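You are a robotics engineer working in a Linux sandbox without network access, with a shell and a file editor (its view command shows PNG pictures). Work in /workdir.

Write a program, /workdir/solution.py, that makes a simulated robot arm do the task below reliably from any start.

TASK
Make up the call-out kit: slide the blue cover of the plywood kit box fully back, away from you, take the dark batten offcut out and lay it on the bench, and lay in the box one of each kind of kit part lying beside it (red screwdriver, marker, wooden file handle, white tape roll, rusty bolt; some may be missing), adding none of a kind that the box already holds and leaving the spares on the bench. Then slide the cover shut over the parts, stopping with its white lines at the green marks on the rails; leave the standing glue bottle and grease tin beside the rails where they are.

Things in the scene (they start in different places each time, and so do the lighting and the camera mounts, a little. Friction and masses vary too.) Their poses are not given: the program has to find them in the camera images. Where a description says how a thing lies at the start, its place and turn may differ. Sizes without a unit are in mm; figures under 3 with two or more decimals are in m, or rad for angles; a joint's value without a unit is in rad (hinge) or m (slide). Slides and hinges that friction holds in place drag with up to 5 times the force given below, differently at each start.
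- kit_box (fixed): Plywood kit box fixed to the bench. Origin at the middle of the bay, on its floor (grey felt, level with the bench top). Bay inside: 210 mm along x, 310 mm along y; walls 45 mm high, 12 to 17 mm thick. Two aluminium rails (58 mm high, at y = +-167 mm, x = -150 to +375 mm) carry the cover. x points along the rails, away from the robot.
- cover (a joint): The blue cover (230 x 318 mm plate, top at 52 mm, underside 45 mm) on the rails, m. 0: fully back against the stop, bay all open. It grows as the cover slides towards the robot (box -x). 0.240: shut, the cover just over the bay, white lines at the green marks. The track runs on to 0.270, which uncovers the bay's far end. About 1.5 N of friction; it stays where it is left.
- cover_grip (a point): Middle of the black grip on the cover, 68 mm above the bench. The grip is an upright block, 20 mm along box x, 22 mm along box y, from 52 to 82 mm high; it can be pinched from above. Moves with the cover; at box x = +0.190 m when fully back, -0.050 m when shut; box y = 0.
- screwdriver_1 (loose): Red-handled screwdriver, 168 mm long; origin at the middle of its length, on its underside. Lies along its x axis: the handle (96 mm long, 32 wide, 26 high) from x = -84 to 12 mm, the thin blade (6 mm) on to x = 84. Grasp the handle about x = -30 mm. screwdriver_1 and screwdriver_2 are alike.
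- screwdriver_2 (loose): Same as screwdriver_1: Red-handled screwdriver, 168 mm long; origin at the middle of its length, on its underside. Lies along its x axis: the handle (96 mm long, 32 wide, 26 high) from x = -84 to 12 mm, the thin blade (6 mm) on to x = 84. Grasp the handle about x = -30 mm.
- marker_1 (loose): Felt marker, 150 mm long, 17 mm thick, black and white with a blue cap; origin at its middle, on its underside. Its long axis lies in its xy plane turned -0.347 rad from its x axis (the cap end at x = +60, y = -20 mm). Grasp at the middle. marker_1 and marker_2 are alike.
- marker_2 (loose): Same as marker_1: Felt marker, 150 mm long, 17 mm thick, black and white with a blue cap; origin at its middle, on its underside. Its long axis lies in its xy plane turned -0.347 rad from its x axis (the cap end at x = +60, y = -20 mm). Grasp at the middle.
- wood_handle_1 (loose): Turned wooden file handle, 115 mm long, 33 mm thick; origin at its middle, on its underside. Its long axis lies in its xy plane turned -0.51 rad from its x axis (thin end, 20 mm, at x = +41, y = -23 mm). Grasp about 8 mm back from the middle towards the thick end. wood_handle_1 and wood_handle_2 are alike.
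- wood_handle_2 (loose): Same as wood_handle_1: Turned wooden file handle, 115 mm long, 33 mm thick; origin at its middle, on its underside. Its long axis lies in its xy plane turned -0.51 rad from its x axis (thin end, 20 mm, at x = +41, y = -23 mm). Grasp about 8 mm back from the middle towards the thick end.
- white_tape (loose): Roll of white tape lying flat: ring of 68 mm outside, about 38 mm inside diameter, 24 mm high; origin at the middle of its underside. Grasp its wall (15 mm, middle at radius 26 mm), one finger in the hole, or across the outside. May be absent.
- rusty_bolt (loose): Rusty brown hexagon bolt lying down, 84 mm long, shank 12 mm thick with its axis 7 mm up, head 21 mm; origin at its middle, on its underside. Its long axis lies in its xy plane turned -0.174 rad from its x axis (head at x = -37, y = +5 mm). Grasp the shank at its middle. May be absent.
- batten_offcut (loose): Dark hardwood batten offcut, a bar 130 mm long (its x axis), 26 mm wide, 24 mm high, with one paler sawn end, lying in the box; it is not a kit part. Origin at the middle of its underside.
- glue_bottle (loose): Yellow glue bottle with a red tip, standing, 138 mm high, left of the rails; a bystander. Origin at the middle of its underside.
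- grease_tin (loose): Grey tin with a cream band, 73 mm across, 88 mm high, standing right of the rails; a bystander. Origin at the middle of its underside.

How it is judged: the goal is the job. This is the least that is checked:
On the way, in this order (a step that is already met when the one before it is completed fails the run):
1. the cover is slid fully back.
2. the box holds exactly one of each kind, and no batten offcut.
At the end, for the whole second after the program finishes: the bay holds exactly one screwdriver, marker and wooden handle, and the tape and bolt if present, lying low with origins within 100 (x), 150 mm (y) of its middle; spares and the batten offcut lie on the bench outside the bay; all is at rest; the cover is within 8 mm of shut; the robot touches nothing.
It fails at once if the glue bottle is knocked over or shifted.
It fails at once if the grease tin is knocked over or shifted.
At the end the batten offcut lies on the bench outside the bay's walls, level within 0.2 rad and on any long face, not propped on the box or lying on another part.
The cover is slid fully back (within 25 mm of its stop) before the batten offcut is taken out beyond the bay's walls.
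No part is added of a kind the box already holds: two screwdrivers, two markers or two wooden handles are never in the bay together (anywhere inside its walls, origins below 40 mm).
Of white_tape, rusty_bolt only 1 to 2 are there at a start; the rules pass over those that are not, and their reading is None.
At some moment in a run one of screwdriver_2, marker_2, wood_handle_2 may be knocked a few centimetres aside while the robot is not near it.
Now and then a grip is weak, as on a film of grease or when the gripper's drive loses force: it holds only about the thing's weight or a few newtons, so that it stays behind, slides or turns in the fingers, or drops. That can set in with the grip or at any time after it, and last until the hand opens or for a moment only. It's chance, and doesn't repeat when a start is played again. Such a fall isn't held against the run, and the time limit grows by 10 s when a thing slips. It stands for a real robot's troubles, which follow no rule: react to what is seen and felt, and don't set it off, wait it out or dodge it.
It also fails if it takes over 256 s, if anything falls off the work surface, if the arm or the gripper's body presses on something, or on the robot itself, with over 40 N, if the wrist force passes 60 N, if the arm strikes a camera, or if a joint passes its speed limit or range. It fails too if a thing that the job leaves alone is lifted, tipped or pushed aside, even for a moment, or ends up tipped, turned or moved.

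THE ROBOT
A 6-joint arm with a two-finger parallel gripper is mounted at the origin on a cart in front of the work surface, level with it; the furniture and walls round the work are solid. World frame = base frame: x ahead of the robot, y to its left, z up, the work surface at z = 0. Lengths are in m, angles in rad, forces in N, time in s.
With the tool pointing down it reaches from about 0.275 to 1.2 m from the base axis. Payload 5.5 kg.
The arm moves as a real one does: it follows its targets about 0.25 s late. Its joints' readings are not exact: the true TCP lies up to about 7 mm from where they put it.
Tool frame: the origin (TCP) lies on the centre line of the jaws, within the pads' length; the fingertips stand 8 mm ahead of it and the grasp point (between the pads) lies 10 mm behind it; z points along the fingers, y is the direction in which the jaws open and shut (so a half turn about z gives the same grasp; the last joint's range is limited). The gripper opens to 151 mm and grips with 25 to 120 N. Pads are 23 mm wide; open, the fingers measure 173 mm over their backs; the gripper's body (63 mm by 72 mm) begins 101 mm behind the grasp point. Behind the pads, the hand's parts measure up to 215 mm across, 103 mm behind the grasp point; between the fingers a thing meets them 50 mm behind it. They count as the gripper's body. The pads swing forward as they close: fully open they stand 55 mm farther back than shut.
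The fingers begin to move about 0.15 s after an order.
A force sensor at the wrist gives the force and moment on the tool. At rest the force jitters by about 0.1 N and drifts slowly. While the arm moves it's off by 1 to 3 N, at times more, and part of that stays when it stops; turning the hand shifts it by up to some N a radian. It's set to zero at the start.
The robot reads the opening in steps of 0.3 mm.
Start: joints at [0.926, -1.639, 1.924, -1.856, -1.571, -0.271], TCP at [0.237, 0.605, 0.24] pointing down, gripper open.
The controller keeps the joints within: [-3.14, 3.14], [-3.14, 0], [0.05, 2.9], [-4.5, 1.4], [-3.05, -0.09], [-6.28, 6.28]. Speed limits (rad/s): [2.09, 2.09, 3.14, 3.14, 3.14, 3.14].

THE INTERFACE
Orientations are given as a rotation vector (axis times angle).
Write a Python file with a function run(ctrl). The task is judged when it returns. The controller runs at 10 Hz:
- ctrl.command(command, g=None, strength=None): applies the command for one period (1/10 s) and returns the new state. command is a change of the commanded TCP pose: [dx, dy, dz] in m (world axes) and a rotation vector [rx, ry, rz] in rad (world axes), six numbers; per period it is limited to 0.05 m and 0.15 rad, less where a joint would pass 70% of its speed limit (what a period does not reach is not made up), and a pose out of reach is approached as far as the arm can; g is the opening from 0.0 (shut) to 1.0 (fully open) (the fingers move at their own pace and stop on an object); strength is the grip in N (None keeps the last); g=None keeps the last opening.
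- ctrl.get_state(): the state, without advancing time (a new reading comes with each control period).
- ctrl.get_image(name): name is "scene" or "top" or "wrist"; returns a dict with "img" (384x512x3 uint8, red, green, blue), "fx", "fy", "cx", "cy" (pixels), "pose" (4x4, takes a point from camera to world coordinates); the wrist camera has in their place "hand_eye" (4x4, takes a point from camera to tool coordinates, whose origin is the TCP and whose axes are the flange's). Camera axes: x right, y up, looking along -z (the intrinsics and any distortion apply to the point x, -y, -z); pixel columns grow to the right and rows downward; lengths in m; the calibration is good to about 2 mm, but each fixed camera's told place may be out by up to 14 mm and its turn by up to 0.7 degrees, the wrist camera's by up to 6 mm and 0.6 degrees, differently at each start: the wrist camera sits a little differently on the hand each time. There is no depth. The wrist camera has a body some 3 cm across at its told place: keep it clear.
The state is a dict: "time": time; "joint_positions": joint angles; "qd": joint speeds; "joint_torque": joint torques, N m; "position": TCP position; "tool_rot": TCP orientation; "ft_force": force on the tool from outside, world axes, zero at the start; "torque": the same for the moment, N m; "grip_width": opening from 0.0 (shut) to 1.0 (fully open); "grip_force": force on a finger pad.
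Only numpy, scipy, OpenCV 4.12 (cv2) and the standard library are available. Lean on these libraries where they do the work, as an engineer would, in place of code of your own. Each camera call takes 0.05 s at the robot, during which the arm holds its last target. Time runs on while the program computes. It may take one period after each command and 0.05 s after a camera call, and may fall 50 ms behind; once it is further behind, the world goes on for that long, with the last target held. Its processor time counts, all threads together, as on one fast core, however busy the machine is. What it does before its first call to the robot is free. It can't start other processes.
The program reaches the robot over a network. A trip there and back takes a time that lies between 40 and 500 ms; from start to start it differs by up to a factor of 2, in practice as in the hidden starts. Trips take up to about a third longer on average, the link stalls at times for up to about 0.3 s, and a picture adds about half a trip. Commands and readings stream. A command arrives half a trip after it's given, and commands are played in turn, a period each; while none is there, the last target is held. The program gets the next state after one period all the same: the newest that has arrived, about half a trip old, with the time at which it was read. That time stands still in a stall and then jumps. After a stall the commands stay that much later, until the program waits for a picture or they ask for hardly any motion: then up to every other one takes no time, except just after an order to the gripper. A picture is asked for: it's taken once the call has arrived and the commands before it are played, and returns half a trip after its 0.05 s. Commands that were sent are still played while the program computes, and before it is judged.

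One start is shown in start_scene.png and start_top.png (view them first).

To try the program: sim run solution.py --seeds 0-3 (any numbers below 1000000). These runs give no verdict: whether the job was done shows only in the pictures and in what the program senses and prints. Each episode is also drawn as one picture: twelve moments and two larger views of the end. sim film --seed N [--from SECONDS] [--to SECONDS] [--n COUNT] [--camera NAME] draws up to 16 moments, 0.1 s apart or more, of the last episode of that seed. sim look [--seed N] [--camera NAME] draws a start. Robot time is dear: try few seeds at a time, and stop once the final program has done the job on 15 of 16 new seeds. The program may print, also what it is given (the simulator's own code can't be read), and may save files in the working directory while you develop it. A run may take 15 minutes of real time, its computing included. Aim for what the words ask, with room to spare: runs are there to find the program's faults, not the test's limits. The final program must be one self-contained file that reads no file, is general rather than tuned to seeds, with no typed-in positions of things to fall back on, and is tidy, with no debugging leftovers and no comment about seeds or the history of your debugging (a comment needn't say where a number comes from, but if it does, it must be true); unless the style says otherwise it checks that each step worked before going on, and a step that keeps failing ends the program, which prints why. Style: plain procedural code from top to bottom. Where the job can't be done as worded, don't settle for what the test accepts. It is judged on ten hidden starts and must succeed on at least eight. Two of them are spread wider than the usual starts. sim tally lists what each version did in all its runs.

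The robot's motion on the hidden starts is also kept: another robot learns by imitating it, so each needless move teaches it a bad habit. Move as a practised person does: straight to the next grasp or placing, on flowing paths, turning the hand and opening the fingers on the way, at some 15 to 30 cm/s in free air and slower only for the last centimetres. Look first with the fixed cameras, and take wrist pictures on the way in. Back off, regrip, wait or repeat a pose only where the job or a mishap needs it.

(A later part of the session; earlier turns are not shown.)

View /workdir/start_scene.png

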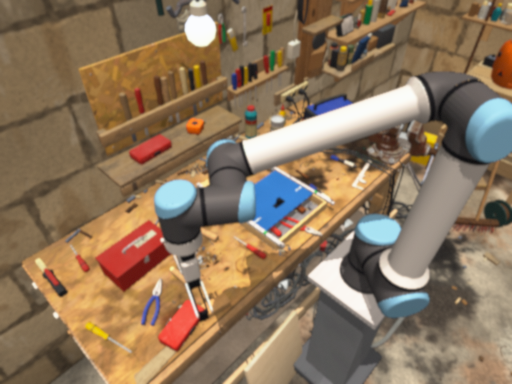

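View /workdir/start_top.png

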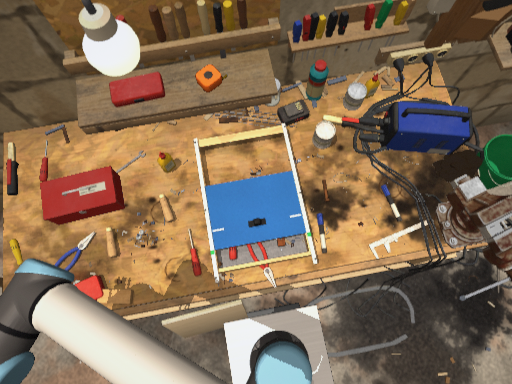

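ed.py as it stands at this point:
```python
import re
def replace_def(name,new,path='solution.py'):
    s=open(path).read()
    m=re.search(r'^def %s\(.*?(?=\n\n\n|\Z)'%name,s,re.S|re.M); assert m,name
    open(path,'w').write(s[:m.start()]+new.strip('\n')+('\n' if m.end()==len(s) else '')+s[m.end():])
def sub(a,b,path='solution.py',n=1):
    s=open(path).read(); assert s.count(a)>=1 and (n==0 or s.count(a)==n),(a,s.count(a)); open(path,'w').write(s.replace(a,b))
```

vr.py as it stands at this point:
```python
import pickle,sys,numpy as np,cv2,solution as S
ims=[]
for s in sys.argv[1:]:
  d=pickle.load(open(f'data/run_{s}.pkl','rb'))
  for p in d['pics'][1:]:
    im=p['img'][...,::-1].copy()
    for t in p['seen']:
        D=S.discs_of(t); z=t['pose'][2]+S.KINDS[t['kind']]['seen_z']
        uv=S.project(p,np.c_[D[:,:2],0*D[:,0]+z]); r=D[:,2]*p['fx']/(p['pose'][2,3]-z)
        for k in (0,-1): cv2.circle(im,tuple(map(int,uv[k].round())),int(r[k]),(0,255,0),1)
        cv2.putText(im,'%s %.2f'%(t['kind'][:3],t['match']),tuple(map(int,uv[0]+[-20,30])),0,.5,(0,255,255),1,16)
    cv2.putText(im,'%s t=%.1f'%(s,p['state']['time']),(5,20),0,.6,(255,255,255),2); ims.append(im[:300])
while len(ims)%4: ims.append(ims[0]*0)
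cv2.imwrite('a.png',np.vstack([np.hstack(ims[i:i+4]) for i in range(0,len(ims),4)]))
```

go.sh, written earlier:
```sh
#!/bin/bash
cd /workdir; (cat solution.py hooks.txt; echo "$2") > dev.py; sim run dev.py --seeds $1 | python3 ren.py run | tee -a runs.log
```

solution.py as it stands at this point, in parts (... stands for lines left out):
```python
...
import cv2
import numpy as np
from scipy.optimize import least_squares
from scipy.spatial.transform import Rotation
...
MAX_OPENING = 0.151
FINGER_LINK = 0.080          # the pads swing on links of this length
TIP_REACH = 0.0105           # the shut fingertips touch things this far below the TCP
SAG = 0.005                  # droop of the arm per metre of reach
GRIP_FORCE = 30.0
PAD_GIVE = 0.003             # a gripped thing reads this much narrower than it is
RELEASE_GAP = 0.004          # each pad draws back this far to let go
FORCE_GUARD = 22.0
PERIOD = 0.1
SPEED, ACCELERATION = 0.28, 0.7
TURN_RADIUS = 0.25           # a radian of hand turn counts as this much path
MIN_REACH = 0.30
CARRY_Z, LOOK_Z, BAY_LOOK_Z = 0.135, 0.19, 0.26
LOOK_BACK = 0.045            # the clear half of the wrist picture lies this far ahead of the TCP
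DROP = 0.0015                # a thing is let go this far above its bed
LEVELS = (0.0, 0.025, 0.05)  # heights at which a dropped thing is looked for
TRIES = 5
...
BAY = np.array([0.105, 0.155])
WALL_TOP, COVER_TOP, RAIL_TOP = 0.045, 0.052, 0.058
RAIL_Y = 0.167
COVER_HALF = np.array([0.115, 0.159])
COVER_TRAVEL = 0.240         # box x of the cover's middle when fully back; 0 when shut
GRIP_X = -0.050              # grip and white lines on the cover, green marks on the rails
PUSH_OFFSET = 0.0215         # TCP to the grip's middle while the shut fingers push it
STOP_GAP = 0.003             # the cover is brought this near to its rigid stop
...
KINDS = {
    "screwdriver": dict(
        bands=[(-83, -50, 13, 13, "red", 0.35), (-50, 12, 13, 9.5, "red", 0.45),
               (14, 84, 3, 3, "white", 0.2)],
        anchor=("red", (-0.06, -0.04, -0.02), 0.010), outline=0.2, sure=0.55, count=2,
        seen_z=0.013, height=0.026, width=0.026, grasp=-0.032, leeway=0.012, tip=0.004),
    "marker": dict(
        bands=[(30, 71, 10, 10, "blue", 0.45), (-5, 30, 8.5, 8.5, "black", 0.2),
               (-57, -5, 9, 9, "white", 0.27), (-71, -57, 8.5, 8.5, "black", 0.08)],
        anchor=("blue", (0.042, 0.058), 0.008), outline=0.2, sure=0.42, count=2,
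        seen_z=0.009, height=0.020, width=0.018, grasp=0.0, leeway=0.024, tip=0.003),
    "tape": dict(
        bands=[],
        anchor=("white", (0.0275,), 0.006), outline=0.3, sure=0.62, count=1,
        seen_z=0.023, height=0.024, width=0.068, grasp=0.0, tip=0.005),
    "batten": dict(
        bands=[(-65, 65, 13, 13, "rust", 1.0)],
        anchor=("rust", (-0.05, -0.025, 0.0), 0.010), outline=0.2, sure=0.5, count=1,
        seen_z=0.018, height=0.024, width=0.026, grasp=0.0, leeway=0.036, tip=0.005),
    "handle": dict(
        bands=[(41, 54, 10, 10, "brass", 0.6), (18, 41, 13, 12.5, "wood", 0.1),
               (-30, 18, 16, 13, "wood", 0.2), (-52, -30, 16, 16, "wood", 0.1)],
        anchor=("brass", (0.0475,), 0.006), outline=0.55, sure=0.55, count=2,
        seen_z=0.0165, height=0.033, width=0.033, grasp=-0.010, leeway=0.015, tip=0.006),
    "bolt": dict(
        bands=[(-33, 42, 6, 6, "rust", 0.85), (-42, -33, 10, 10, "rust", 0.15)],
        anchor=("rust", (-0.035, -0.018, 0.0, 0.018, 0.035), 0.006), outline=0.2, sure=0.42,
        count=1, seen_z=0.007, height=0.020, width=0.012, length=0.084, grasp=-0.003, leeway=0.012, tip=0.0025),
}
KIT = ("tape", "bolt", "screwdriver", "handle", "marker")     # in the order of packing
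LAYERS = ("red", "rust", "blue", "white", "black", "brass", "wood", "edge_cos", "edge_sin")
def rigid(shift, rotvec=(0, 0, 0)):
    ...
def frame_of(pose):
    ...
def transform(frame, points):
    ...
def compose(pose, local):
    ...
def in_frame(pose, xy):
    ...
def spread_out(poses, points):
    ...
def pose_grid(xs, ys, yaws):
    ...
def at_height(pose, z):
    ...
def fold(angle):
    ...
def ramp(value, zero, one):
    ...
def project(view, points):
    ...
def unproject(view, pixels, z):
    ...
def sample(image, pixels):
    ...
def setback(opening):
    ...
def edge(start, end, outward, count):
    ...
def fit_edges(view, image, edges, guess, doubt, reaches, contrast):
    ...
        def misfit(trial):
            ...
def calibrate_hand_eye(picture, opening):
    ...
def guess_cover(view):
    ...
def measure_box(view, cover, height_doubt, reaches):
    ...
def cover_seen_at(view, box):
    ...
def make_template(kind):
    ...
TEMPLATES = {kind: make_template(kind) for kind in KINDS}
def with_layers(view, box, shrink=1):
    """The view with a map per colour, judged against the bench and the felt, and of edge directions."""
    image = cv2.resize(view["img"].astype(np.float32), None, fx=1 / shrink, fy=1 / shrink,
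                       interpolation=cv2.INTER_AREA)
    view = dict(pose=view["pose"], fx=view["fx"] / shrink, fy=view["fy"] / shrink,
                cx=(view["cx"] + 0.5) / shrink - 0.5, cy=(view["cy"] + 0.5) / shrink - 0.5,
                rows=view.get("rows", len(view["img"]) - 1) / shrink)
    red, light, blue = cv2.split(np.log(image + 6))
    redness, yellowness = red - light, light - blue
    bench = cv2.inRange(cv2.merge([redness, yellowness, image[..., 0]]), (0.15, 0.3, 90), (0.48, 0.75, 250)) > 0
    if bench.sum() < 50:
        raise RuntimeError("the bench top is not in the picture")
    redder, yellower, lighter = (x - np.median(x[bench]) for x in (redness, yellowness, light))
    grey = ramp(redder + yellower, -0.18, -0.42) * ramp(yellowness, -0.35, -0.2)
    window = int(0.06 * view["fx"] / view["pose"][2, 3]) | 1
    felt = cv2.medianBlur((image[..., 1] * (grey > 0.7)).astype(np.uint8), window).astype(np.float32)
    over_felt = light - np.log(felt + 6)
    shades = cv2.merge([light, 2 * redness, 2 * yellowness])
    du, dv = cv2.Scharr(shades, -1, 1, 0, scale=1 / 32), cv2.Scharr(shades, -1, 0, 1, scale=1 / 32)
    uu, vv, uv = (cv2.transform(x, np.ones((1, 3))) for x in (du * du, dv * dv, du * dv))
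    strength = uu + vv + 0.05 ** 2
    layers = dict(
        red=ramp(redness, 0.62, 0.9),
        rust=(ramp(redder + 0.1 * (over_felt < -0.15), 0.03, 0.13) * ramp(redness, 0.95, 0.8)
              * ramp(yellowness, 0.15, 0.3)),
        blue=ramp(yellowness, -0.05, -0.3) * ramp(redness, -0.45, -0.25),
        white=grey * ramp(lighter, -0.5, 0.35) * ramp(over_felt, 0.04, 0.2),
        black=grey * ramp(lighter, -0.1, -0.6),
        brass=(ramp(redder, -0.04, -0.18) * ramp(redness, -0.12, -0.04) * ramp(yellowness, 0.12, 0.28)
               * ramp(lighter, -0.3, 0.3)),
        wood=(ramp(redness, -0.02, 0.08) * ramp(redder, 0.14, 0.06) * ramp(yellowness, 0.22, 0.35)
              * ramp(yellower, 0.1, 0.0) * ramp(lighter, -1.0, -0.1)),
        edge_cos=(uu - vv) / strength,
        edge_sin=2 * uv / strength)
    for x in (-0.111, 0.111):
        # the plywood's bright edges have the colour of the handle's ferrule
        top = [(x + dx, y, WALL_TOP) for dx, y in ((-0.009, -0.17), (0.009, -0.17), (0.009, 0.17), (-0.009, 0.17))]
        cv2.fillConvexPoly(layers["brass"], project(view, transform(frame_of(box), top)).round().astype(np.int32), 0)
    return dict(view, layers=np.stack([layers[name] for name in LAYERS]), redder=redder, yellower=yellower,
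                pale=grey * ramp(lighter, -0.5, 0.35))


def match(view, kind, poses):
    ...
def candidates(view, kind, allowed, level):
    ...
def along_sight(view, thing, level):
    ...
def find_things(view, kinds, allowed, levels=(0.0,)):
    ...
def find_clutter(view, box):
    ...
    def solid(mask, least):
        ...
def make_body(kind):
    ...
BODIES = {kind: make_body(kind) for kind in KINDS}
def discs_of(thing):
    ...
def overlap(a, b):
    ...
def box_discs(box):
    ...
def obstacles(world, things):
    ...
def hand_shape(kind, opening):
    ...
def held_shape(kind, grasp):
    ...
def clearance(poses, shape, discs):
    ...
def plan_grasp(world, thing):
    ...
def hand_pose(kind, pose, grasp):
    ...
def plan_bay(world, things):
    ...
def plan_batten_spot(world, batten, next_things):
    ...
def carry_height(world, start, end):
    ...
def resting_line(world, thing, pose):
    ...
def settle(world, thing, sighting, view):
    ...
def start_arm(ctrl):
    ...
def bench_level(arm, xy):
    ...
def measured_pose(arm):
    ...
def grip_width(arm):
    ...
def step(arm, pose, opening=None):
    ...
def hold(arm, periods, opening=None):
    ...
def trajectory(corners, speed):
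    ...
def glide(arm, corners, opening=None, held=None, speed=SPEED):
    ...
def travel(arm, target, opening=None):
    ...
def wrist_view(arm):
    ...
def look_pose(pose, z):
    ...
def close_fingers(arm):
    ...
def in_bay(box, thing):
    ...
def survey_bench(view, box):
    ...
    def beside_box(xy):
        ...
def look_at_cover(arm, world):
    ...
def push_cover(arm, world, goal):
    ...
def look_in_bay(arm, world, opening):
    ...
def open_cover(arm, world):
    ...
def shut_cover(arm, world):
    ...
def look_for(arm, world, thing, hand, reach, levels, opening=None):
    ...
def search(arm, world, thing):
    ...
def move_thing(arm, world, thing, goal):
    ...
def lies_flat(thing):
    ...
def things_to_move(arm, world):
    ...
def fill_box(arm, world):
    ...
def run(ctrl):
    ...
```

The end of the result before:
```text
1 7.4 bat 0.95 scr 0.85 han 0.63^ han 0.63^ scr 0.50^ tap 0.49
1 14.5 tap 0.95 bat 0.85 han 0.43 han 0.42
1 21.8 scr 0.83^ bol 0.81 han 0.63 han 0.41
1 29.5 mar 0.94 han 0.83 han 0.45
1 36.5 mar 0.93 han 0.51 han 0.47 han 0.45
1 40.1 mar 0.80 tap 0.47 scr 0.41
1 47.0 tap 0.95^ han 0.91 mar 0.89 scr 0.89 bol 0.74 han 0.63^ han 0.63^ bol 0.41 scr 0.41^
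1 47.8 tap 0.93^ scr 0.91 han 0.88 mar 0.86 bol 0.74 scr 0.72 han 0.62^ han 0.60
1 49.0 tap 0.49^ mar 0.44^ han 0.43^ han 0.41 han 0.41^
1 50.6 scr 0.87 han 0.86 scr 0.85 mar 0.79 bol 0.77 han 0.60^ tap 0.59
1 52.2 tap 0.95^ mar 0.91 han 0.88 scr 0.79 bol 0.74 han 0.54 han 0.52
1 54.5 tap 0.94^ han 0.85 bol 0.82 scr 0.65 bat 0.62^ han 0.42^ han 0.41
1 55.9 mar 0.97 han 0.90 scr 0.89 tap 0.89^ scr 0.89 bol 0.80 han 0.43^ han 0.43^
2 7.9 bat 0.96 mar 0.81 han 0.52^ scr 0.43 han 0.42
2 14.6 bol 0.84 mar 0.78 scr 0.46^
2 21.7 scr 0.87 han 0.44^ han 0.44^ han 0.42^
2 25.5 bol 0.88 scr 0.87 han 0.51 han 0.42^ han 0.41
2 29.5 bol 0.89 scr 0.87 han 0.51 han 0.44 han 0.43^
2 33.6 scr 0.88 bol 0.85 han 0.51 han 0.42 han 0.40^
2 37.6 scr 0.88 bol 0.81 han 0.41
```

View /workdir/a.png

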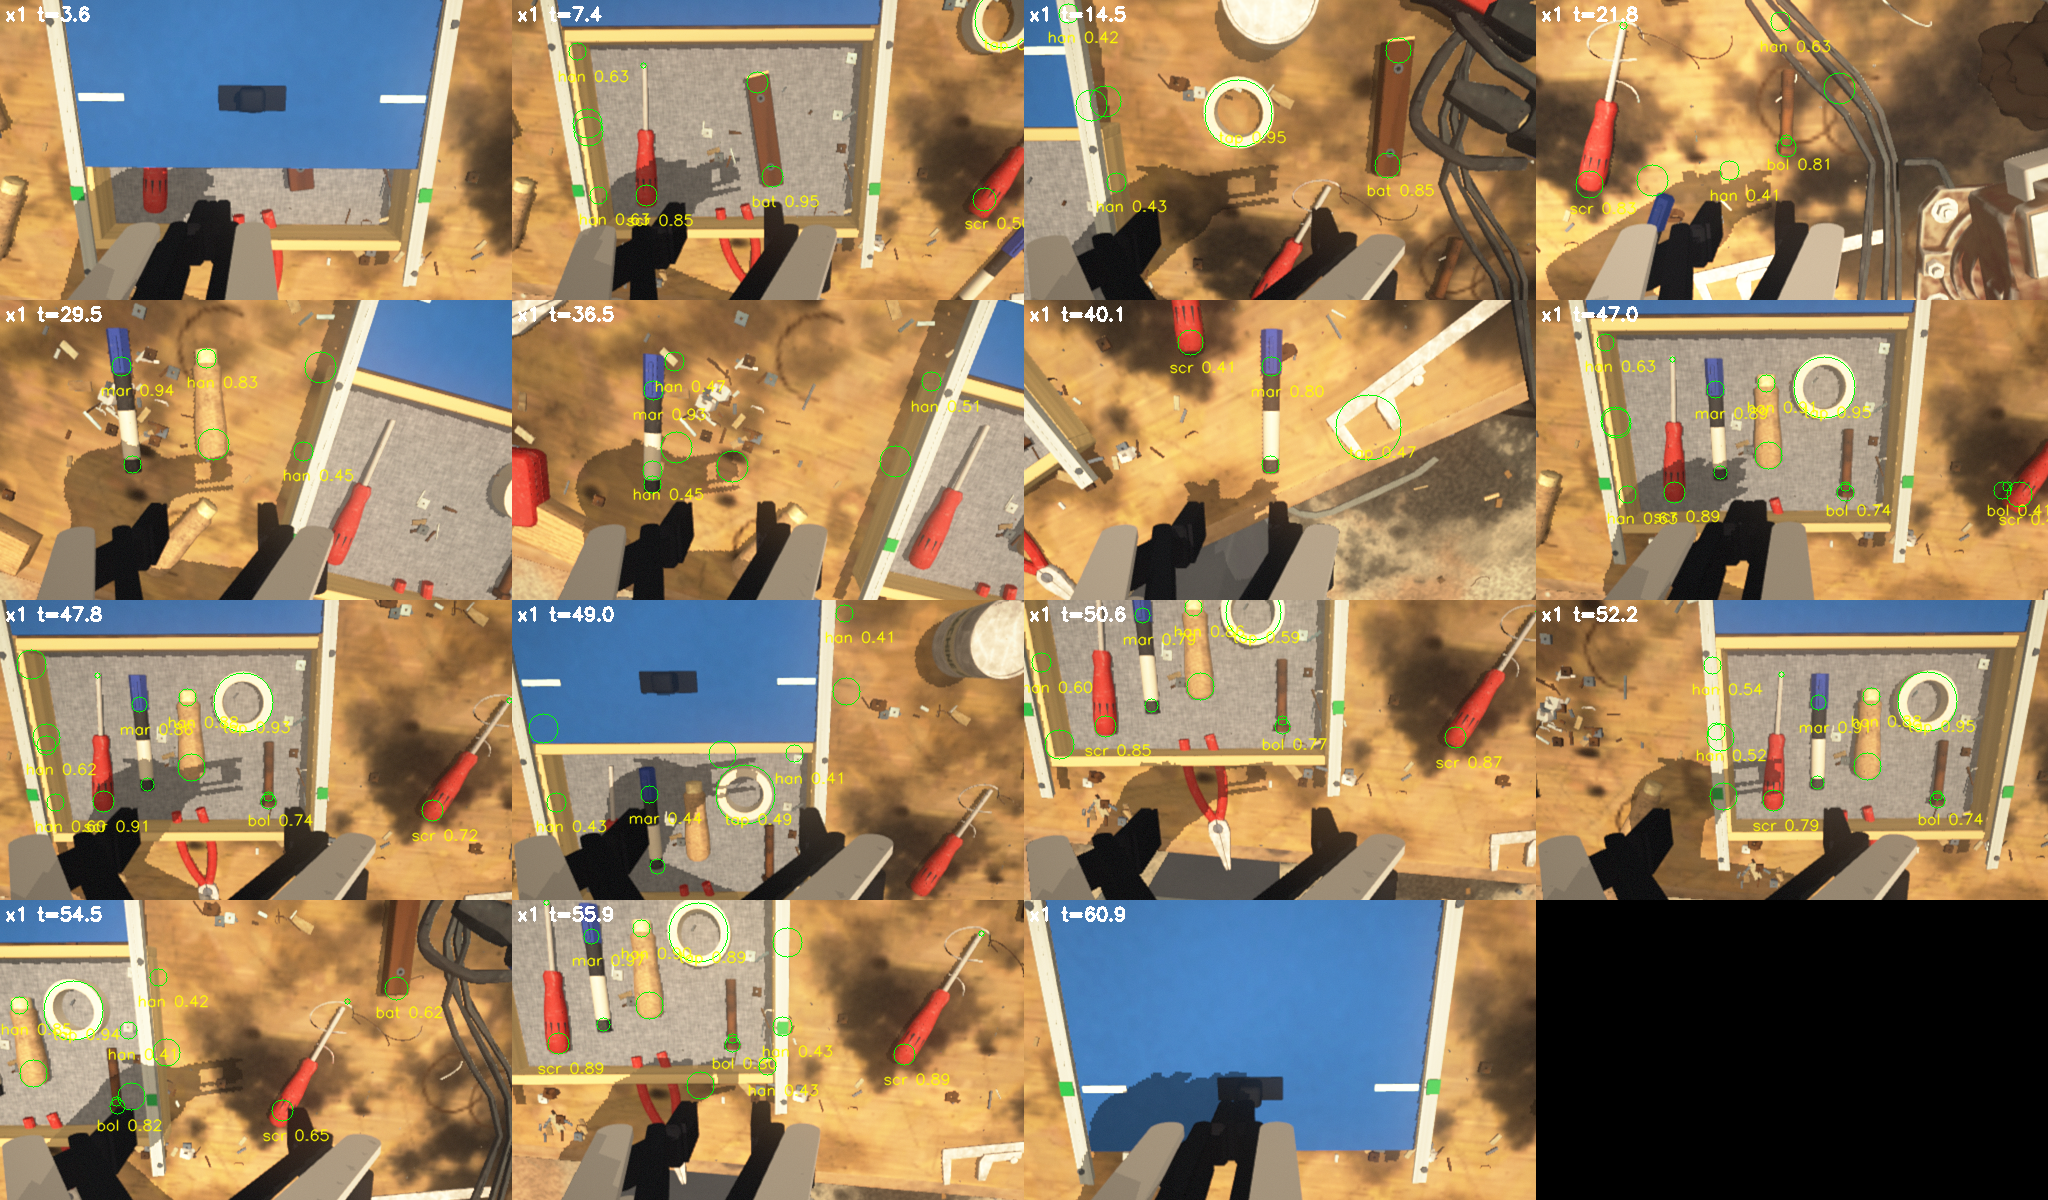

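```bash
cd /workdir; python3 - <<'E'
from ed import *
sub('outline=0.55, sure=0.55','outline=0.55, sure=0.62')
sub('''               * ramp(lighter, -0.3, 0.3)),''','''               * ramp(lighter, -0.8, -0.2)),''')
E
time ./go.sh 2,6,10,23 | cut -c1-330; python3 vr.py 2 6 10 23
```

View /workdir/a.png

```text
seed 2: ran (46.41 s, 0.21 s of it while the program computed)
  peaks (forces smoothed over 0.04 s; joint_speed as a share of its limit): {'wrist_N': 12.72, 'joint_speed': 0.33}
  printed:
    0.3 box [ 0.498 -0.011 -0.    -0.101] slide 0.0598
    0.4 seen marker 0.89 [ 0.557 -0.396  0.     0.299] | screwdriver 0.89 [ 0.431 -0.356  0.    -0.015] | screwdriver 0.84 [0.494 0.398 0.    6.014] | handle 0.74 [ 0.341 -0.26   0.    -0.12 ] | bolt 0.72 [0.61  0.253 0.    6.029] | handle 0.71 [0.371 0.247 0.    6.029]
    3.9 box [ 0.486 -0.015 -0.001 -0.101] slide 0.0623
    7.8 seen batten 0.96 [ 0.486 -0.045  0.    -0.015] | marker 0.81 [ 0.498  0.081  0.    -0.03 ]
    7.8 cover at 0.2340000000000002
    7.9 MOVE batten [ 0.486 -0.045  0.    -0.015] slope 0.00 off [0. 0. 0. 0.] open 0.048 gap 0.070 goal [ 0.448  0.31   0.    -0.101] [-0.07  0.32]
    9.9 held 0.0246 F [-1.837  0.435  5.096] gf 31
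    14.6 seen bolt 0.84 [0.597 0.247 0.    6.007]
    14.6 MOVE bolt [0.597 0.247 0.    6.007] slope 0.00 off [-0.003  0.     0.     0.   ] open 0.034 gap 0.057 goal [ 0.515 -0.119  0.    -0.101] [ 0.04 -0.1 ]
    16.4 held 0.0089 F [-0.009  0.169  5.413] gf 30
    21.8 seen screwdriver 0.87 [ 0.421 -0.363  0.    -0.022]
    21.8 MOVE screwdriver [ 0.421 -0.363  0.    -0.022] slope 0.00 off [-0.032  0.     0.     0.   ] open 0.048 gap 0.045 goal [ 0.48  -0.071  0.    -0.101] [ 0.    -0.056]
    23.6 held 0.0226 F [-1.438  0.963  8.592] gf 29
    29.0 seen handle 0.77 [0.36  0.246 0.    5.977]
    29.0 MOVE handle [0.36  0.246 0.    5.977] slope 0.00 off [-0.01  0.    0.    0.  ] open 0.055 gap 0.026 goal [ 0.506 -0.013  0.    -0.101] [0.02  0.004]
    30.9 held 0.0305 F [-2.822 -0.791  9.856] gf 30
    35.4 seen bolt 0.92 [ 0.514 -0.12   0.     6.194] | screwdriver 0.87 [ 0.48  -0.07   0.    -0.052] | handle 0.86 [ 0.506 -0.015  0.     6.149] | marker 0.81 [ 0.498  0.081  0.    -0.03 ]
    40.0 box [ 0.49  -0.008  0.019 -0.1  ] slide 0.0043
    42.5 box [ 0.491 -0.008  0.017 -0.1  ] slide 0.0040
    45.1 box [ 0.49  -0.008  0.019 -0.1  ] slide 0.0040
    The kit is made up and the cover is shut.
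seed 6: ran (54.51 s, 0.23 s of it while the program computed)
  peaks (forces smoothed over 0.04 s; joint_speed as a share of its limit): {'wrist_N': 13.96, 'joint_speed': 0.35}
  printed:
    0.3 box [ 0.497 -0.013 -0.    -0.022] slide 0.0209
    0.4 seen screwdriver 0.87 [0.489 0.307 0.    5.977] | tape 0.86 [ 0.605 -0.349  0.     3.972] | screwdriver 0.85 [ 0.417 -0.287  0.    -0.06 ] | marker 0.83 [ 0.613 -0.275  0.     0.   ] | handle 0.78 [0.547 0.377 0.    6.014] | handle 0.67 [ 0.44  -0.447  0.     0.15 ] | bolt 0.46 [0.69  0.189 0.    5.969]
    4.0 box [ 0.498 -0.012 -0.001 -0.036] slide 0.0215
    8.2 seen batten 0.95 [ 0.502 -0.086  0.     3.239] | marker 0.89 [0.501 0.094 0.    6.066]
    8.2 cover at 0.2350000000000002
    8.2 MOVE batten [ 0.502 -0.086  0.     3.239] slope 0.00 off [0. 0. 0. 0.] open 0.048 gap 0.032 goal [ 0.445 -0.36   0.    -0.036] [-0.04 -0.35]
    10.3 held 0.0246 F [0.243 0.273 1.991] gf 31
    15.3 seen marker 0.94 [ 0.612 -0.272  0.    -0.03 ] | tape 0.93 [ 0.604 -0.345  0.     1.713]
    15.3 MOVE tape [ 0.604 -0.345  0.     1.713] slope 0.00 off [ 0.     0.     0.    -2.665] open 0.090 gap 0.021 goal [ 0.545 -0.086  0.     2.629] [ 0.05  -0.072]
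    17.2 held 0.0662 F [-0.966  0.537  6.787] gf 32
    22.9 seen bolt 0.89 [0.691 0.194 0.    5.962]
    22.9 MOVE bolt [0.691 0.194 0.    5.962] slope 0.00 off [-0.015  0.     0.     0.   ] open 0.024 gap 0.005 goal [ 0.454 -0.11   0.    -0.036] [-0.04 -0.1 ]
    24.6 held 0.0089 F [-1.138 -0.041  6.981] gf 30
    30.0 seen screwdriver 0.93 [ 0.414 -0.286  0.    -0.068]
    30.0 MOVE screwdriver [ 0.414 -0.286  0.    -0.068] slope 0.00 off [-0.032  0.     0.     0.   ] open 0.048 gap 0.026 goal [ 0.497 -0.028  0.    -0.036] [-0.    -0.016]
    31.8 held 0.0226 F [-2.513  0.43  15.201] gf 29
    37.4 seen screwdriver 0.84 [0.507 0.384 0.    5.004] | handle 0.80 [0.554 0.391 0.    5.401]
    41.3 seen handle 0.71 [ 0.436 -0.442  0.     0.075]
    41.3 MOVE handle [ 0.436 -0.442  0.     0.075] slope 0.00 off [-0.01  0.    0.    0.  ] open 0.055 gap 0.031 goal [ 0.519  0.031  0.    -0.036] [0.02  0.044]
    43.1 held 0.0302 F [-1.339  1.5   10.358] gf 29
    48.5 seen handle 0.89 [ 0.518  0.032  0.    -0.045] | marker 0.89 [0.502 0.094 0.    6.066] | screwdriver 0.85 [ 0.497 -0.026  0.    -0.03 ] | bolt 0.83 [ 0.454 -0.109  0.    -0.052] | tape 0.79 [ 0.545 -0.084  0.     5.027]
    53.2 box [ 0.497 -0.01   0.001 -0.034] slide -0.0014
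    The kit is made up and the cover is shut.
seed 10: stopped at 6.14 s: the force at the wrist passed 60 N (6.14 s, 0.17 s of it while the program computed)
  peaks (forces smoothed over 0.04 s; joint_speed as a share of its limit): {'wrist_N': 69.45, 'joint_speed': 0.27}
  printed:
    0.2 box [ 0.515 -0.013 -0.014 -0.088] slide 0.0678
    0.4 seen screwdriver 0.88 [ 0.545 -0.275  0.     0.165] | marker 0.85 [ 0.503 -0.428  0.     5.917] | marker 0.85 [ 0.345 -0.287  0.     0.097] | screwdriver 0.85 [0.492 0.404 0.    6.066] | handle 0.71 [ 0.386 -0.346  0.     0.247] | bolt 0.57 [0.67  0.197 0.    6.096]
    4.0 box [ 0.515 -0.019 -0.001 -0.092] slide 0.0697
seed 23: ran (54.54 s, 0.22 s of it while the program computed)
  peaks (forces smoothed over 0.04 s; joint_speed as a share of its limit): {'wrist_N': 12.47, 'joint_speed': 0.33}
  printed:
    0.2 box [ 0.503 -0.002 -0.    -0.104] slide 0.0538
    0.3 seen tape 0.90 [0.338 0.315 0.    0.217] | screwdriver 0.89 [ 0.497 -0.357  0.    -0.03 ] | marker 0.85 [ 0.416 -0.22   0.     6.216] | marker 0.84 [ 0.337 -0.332  0.     5.894] | handle 0.83 [ 0.603 -0.264  0.     0.052] | handle 0.76 [0.548 0.338 0.    0.015] | bolt 0.74 [0.656 0.196 0.    6.179]
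    3.8 box [ 0.503  0.006 -0.001 -0.095] slide 0.0554
    8.0 seen batten 0.95 [ 0.496 -0.066  0.     3.045] | screwdriver 0.91 [0.515 0.098 0.    6.164]
    8.0 cover at 0.2340000000000002
    8.0 MOVE batten [ 0.496 -0.066  0.     3.045] slope 0.00 off [0. 0. 0. 0.] open 0.048 gap 0.034 goal [ 0.425  0.445  0.    -0.095] [-0.12  0.43]
    10.1 held 0.0246 F [-1.333  0.484  3.733] gf 31
    15.7 seen tape 0.95 [0.337 0.326 0.    1.062]
    15.7 MOVE tape [0.337 0.326 0.    1.062] slope 0.00 off [ 0.     0.     0.    -1.157] open 0.090 gap 0.059 goal [ 0.446 -0.065  0.     1.062] [-0.05  -0.076]
    17.5 held 0.0665 F [-0.643 -0.192  8.233] gf 31
    23.8 seen bolt 0.82 [ 0.657  0.207  0.    -0.052]
    23.8 MOVE bolt [ 0.657  0.207  0.    -0.052] slope 0.00 off [0.    0.    0.    1.571] open 0.106 gap 0.020 goal [ 0.556 -0.072  0.    -1.666] [ 0.06  -0.072]
    25.7 held 0.0813 F [-0.687  1.096  7.515] gf 32
    31.4 seen handle 0.75 [ 0.567 -0.316  0.     0.307]
    34.2 seen handle 0.83 [0.543 0.35  0.    0.052]
    34.2 MOVE handle [0.543 0.35  0.    0.052] slope 0.00 off [-0.01  0.    0.    0.  ] open 0.055 gap 0.053 goal [ 0.474  0.008  0.    -0.095] [-0.03  0.  ]
    36.0 held 0.0302 F [-1.055 -0.462  7.299] gf 29
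    41.7 seen marker 0.95 [ 0.338 -0.326  0.     5.894]
    41.7 MOVE marker [ 0.338 -0.326  0.     5.894] slope 0.00 off [0. 0. 0. 0.] open 0.040 gap 0.063 goal [ 0.518  0.052  0.    -0.095] [0.01  0.048]
    43.5 held 0.0142 F [-0.903 -0.045  8.303] gf 30
    48.6 seen bolt 0.95 [ 0.556 -0.072  0.     4.623] | screwdriver 0.89 [0.516 0.098 0.    6.164] | tape 0.87 [ 0.446 -0.064  0.     0.853] | handle 0.84 [0.473 0.008 0.    6.171] | marker 0.80 [0.518 0.053 0.    6.171]
    53.2 box [ 0.503  0.007  0.003 -0.094] slide -0.0023
    The kit is made up and the cover is shut.
seed 2 drawn, picture: /workdir/pics/film_39_2.png
seed 6 drawn, picture: /workdir/pics/film_39_6.png
seed 10 drawn, picture: /workdir/pics/film_39_10.png
seed 23 drawn, picture: /workdir/pics/film_39_23.png
4 run

real	3m12.953s
user	0m0.135s
sys	0m0.023s
```

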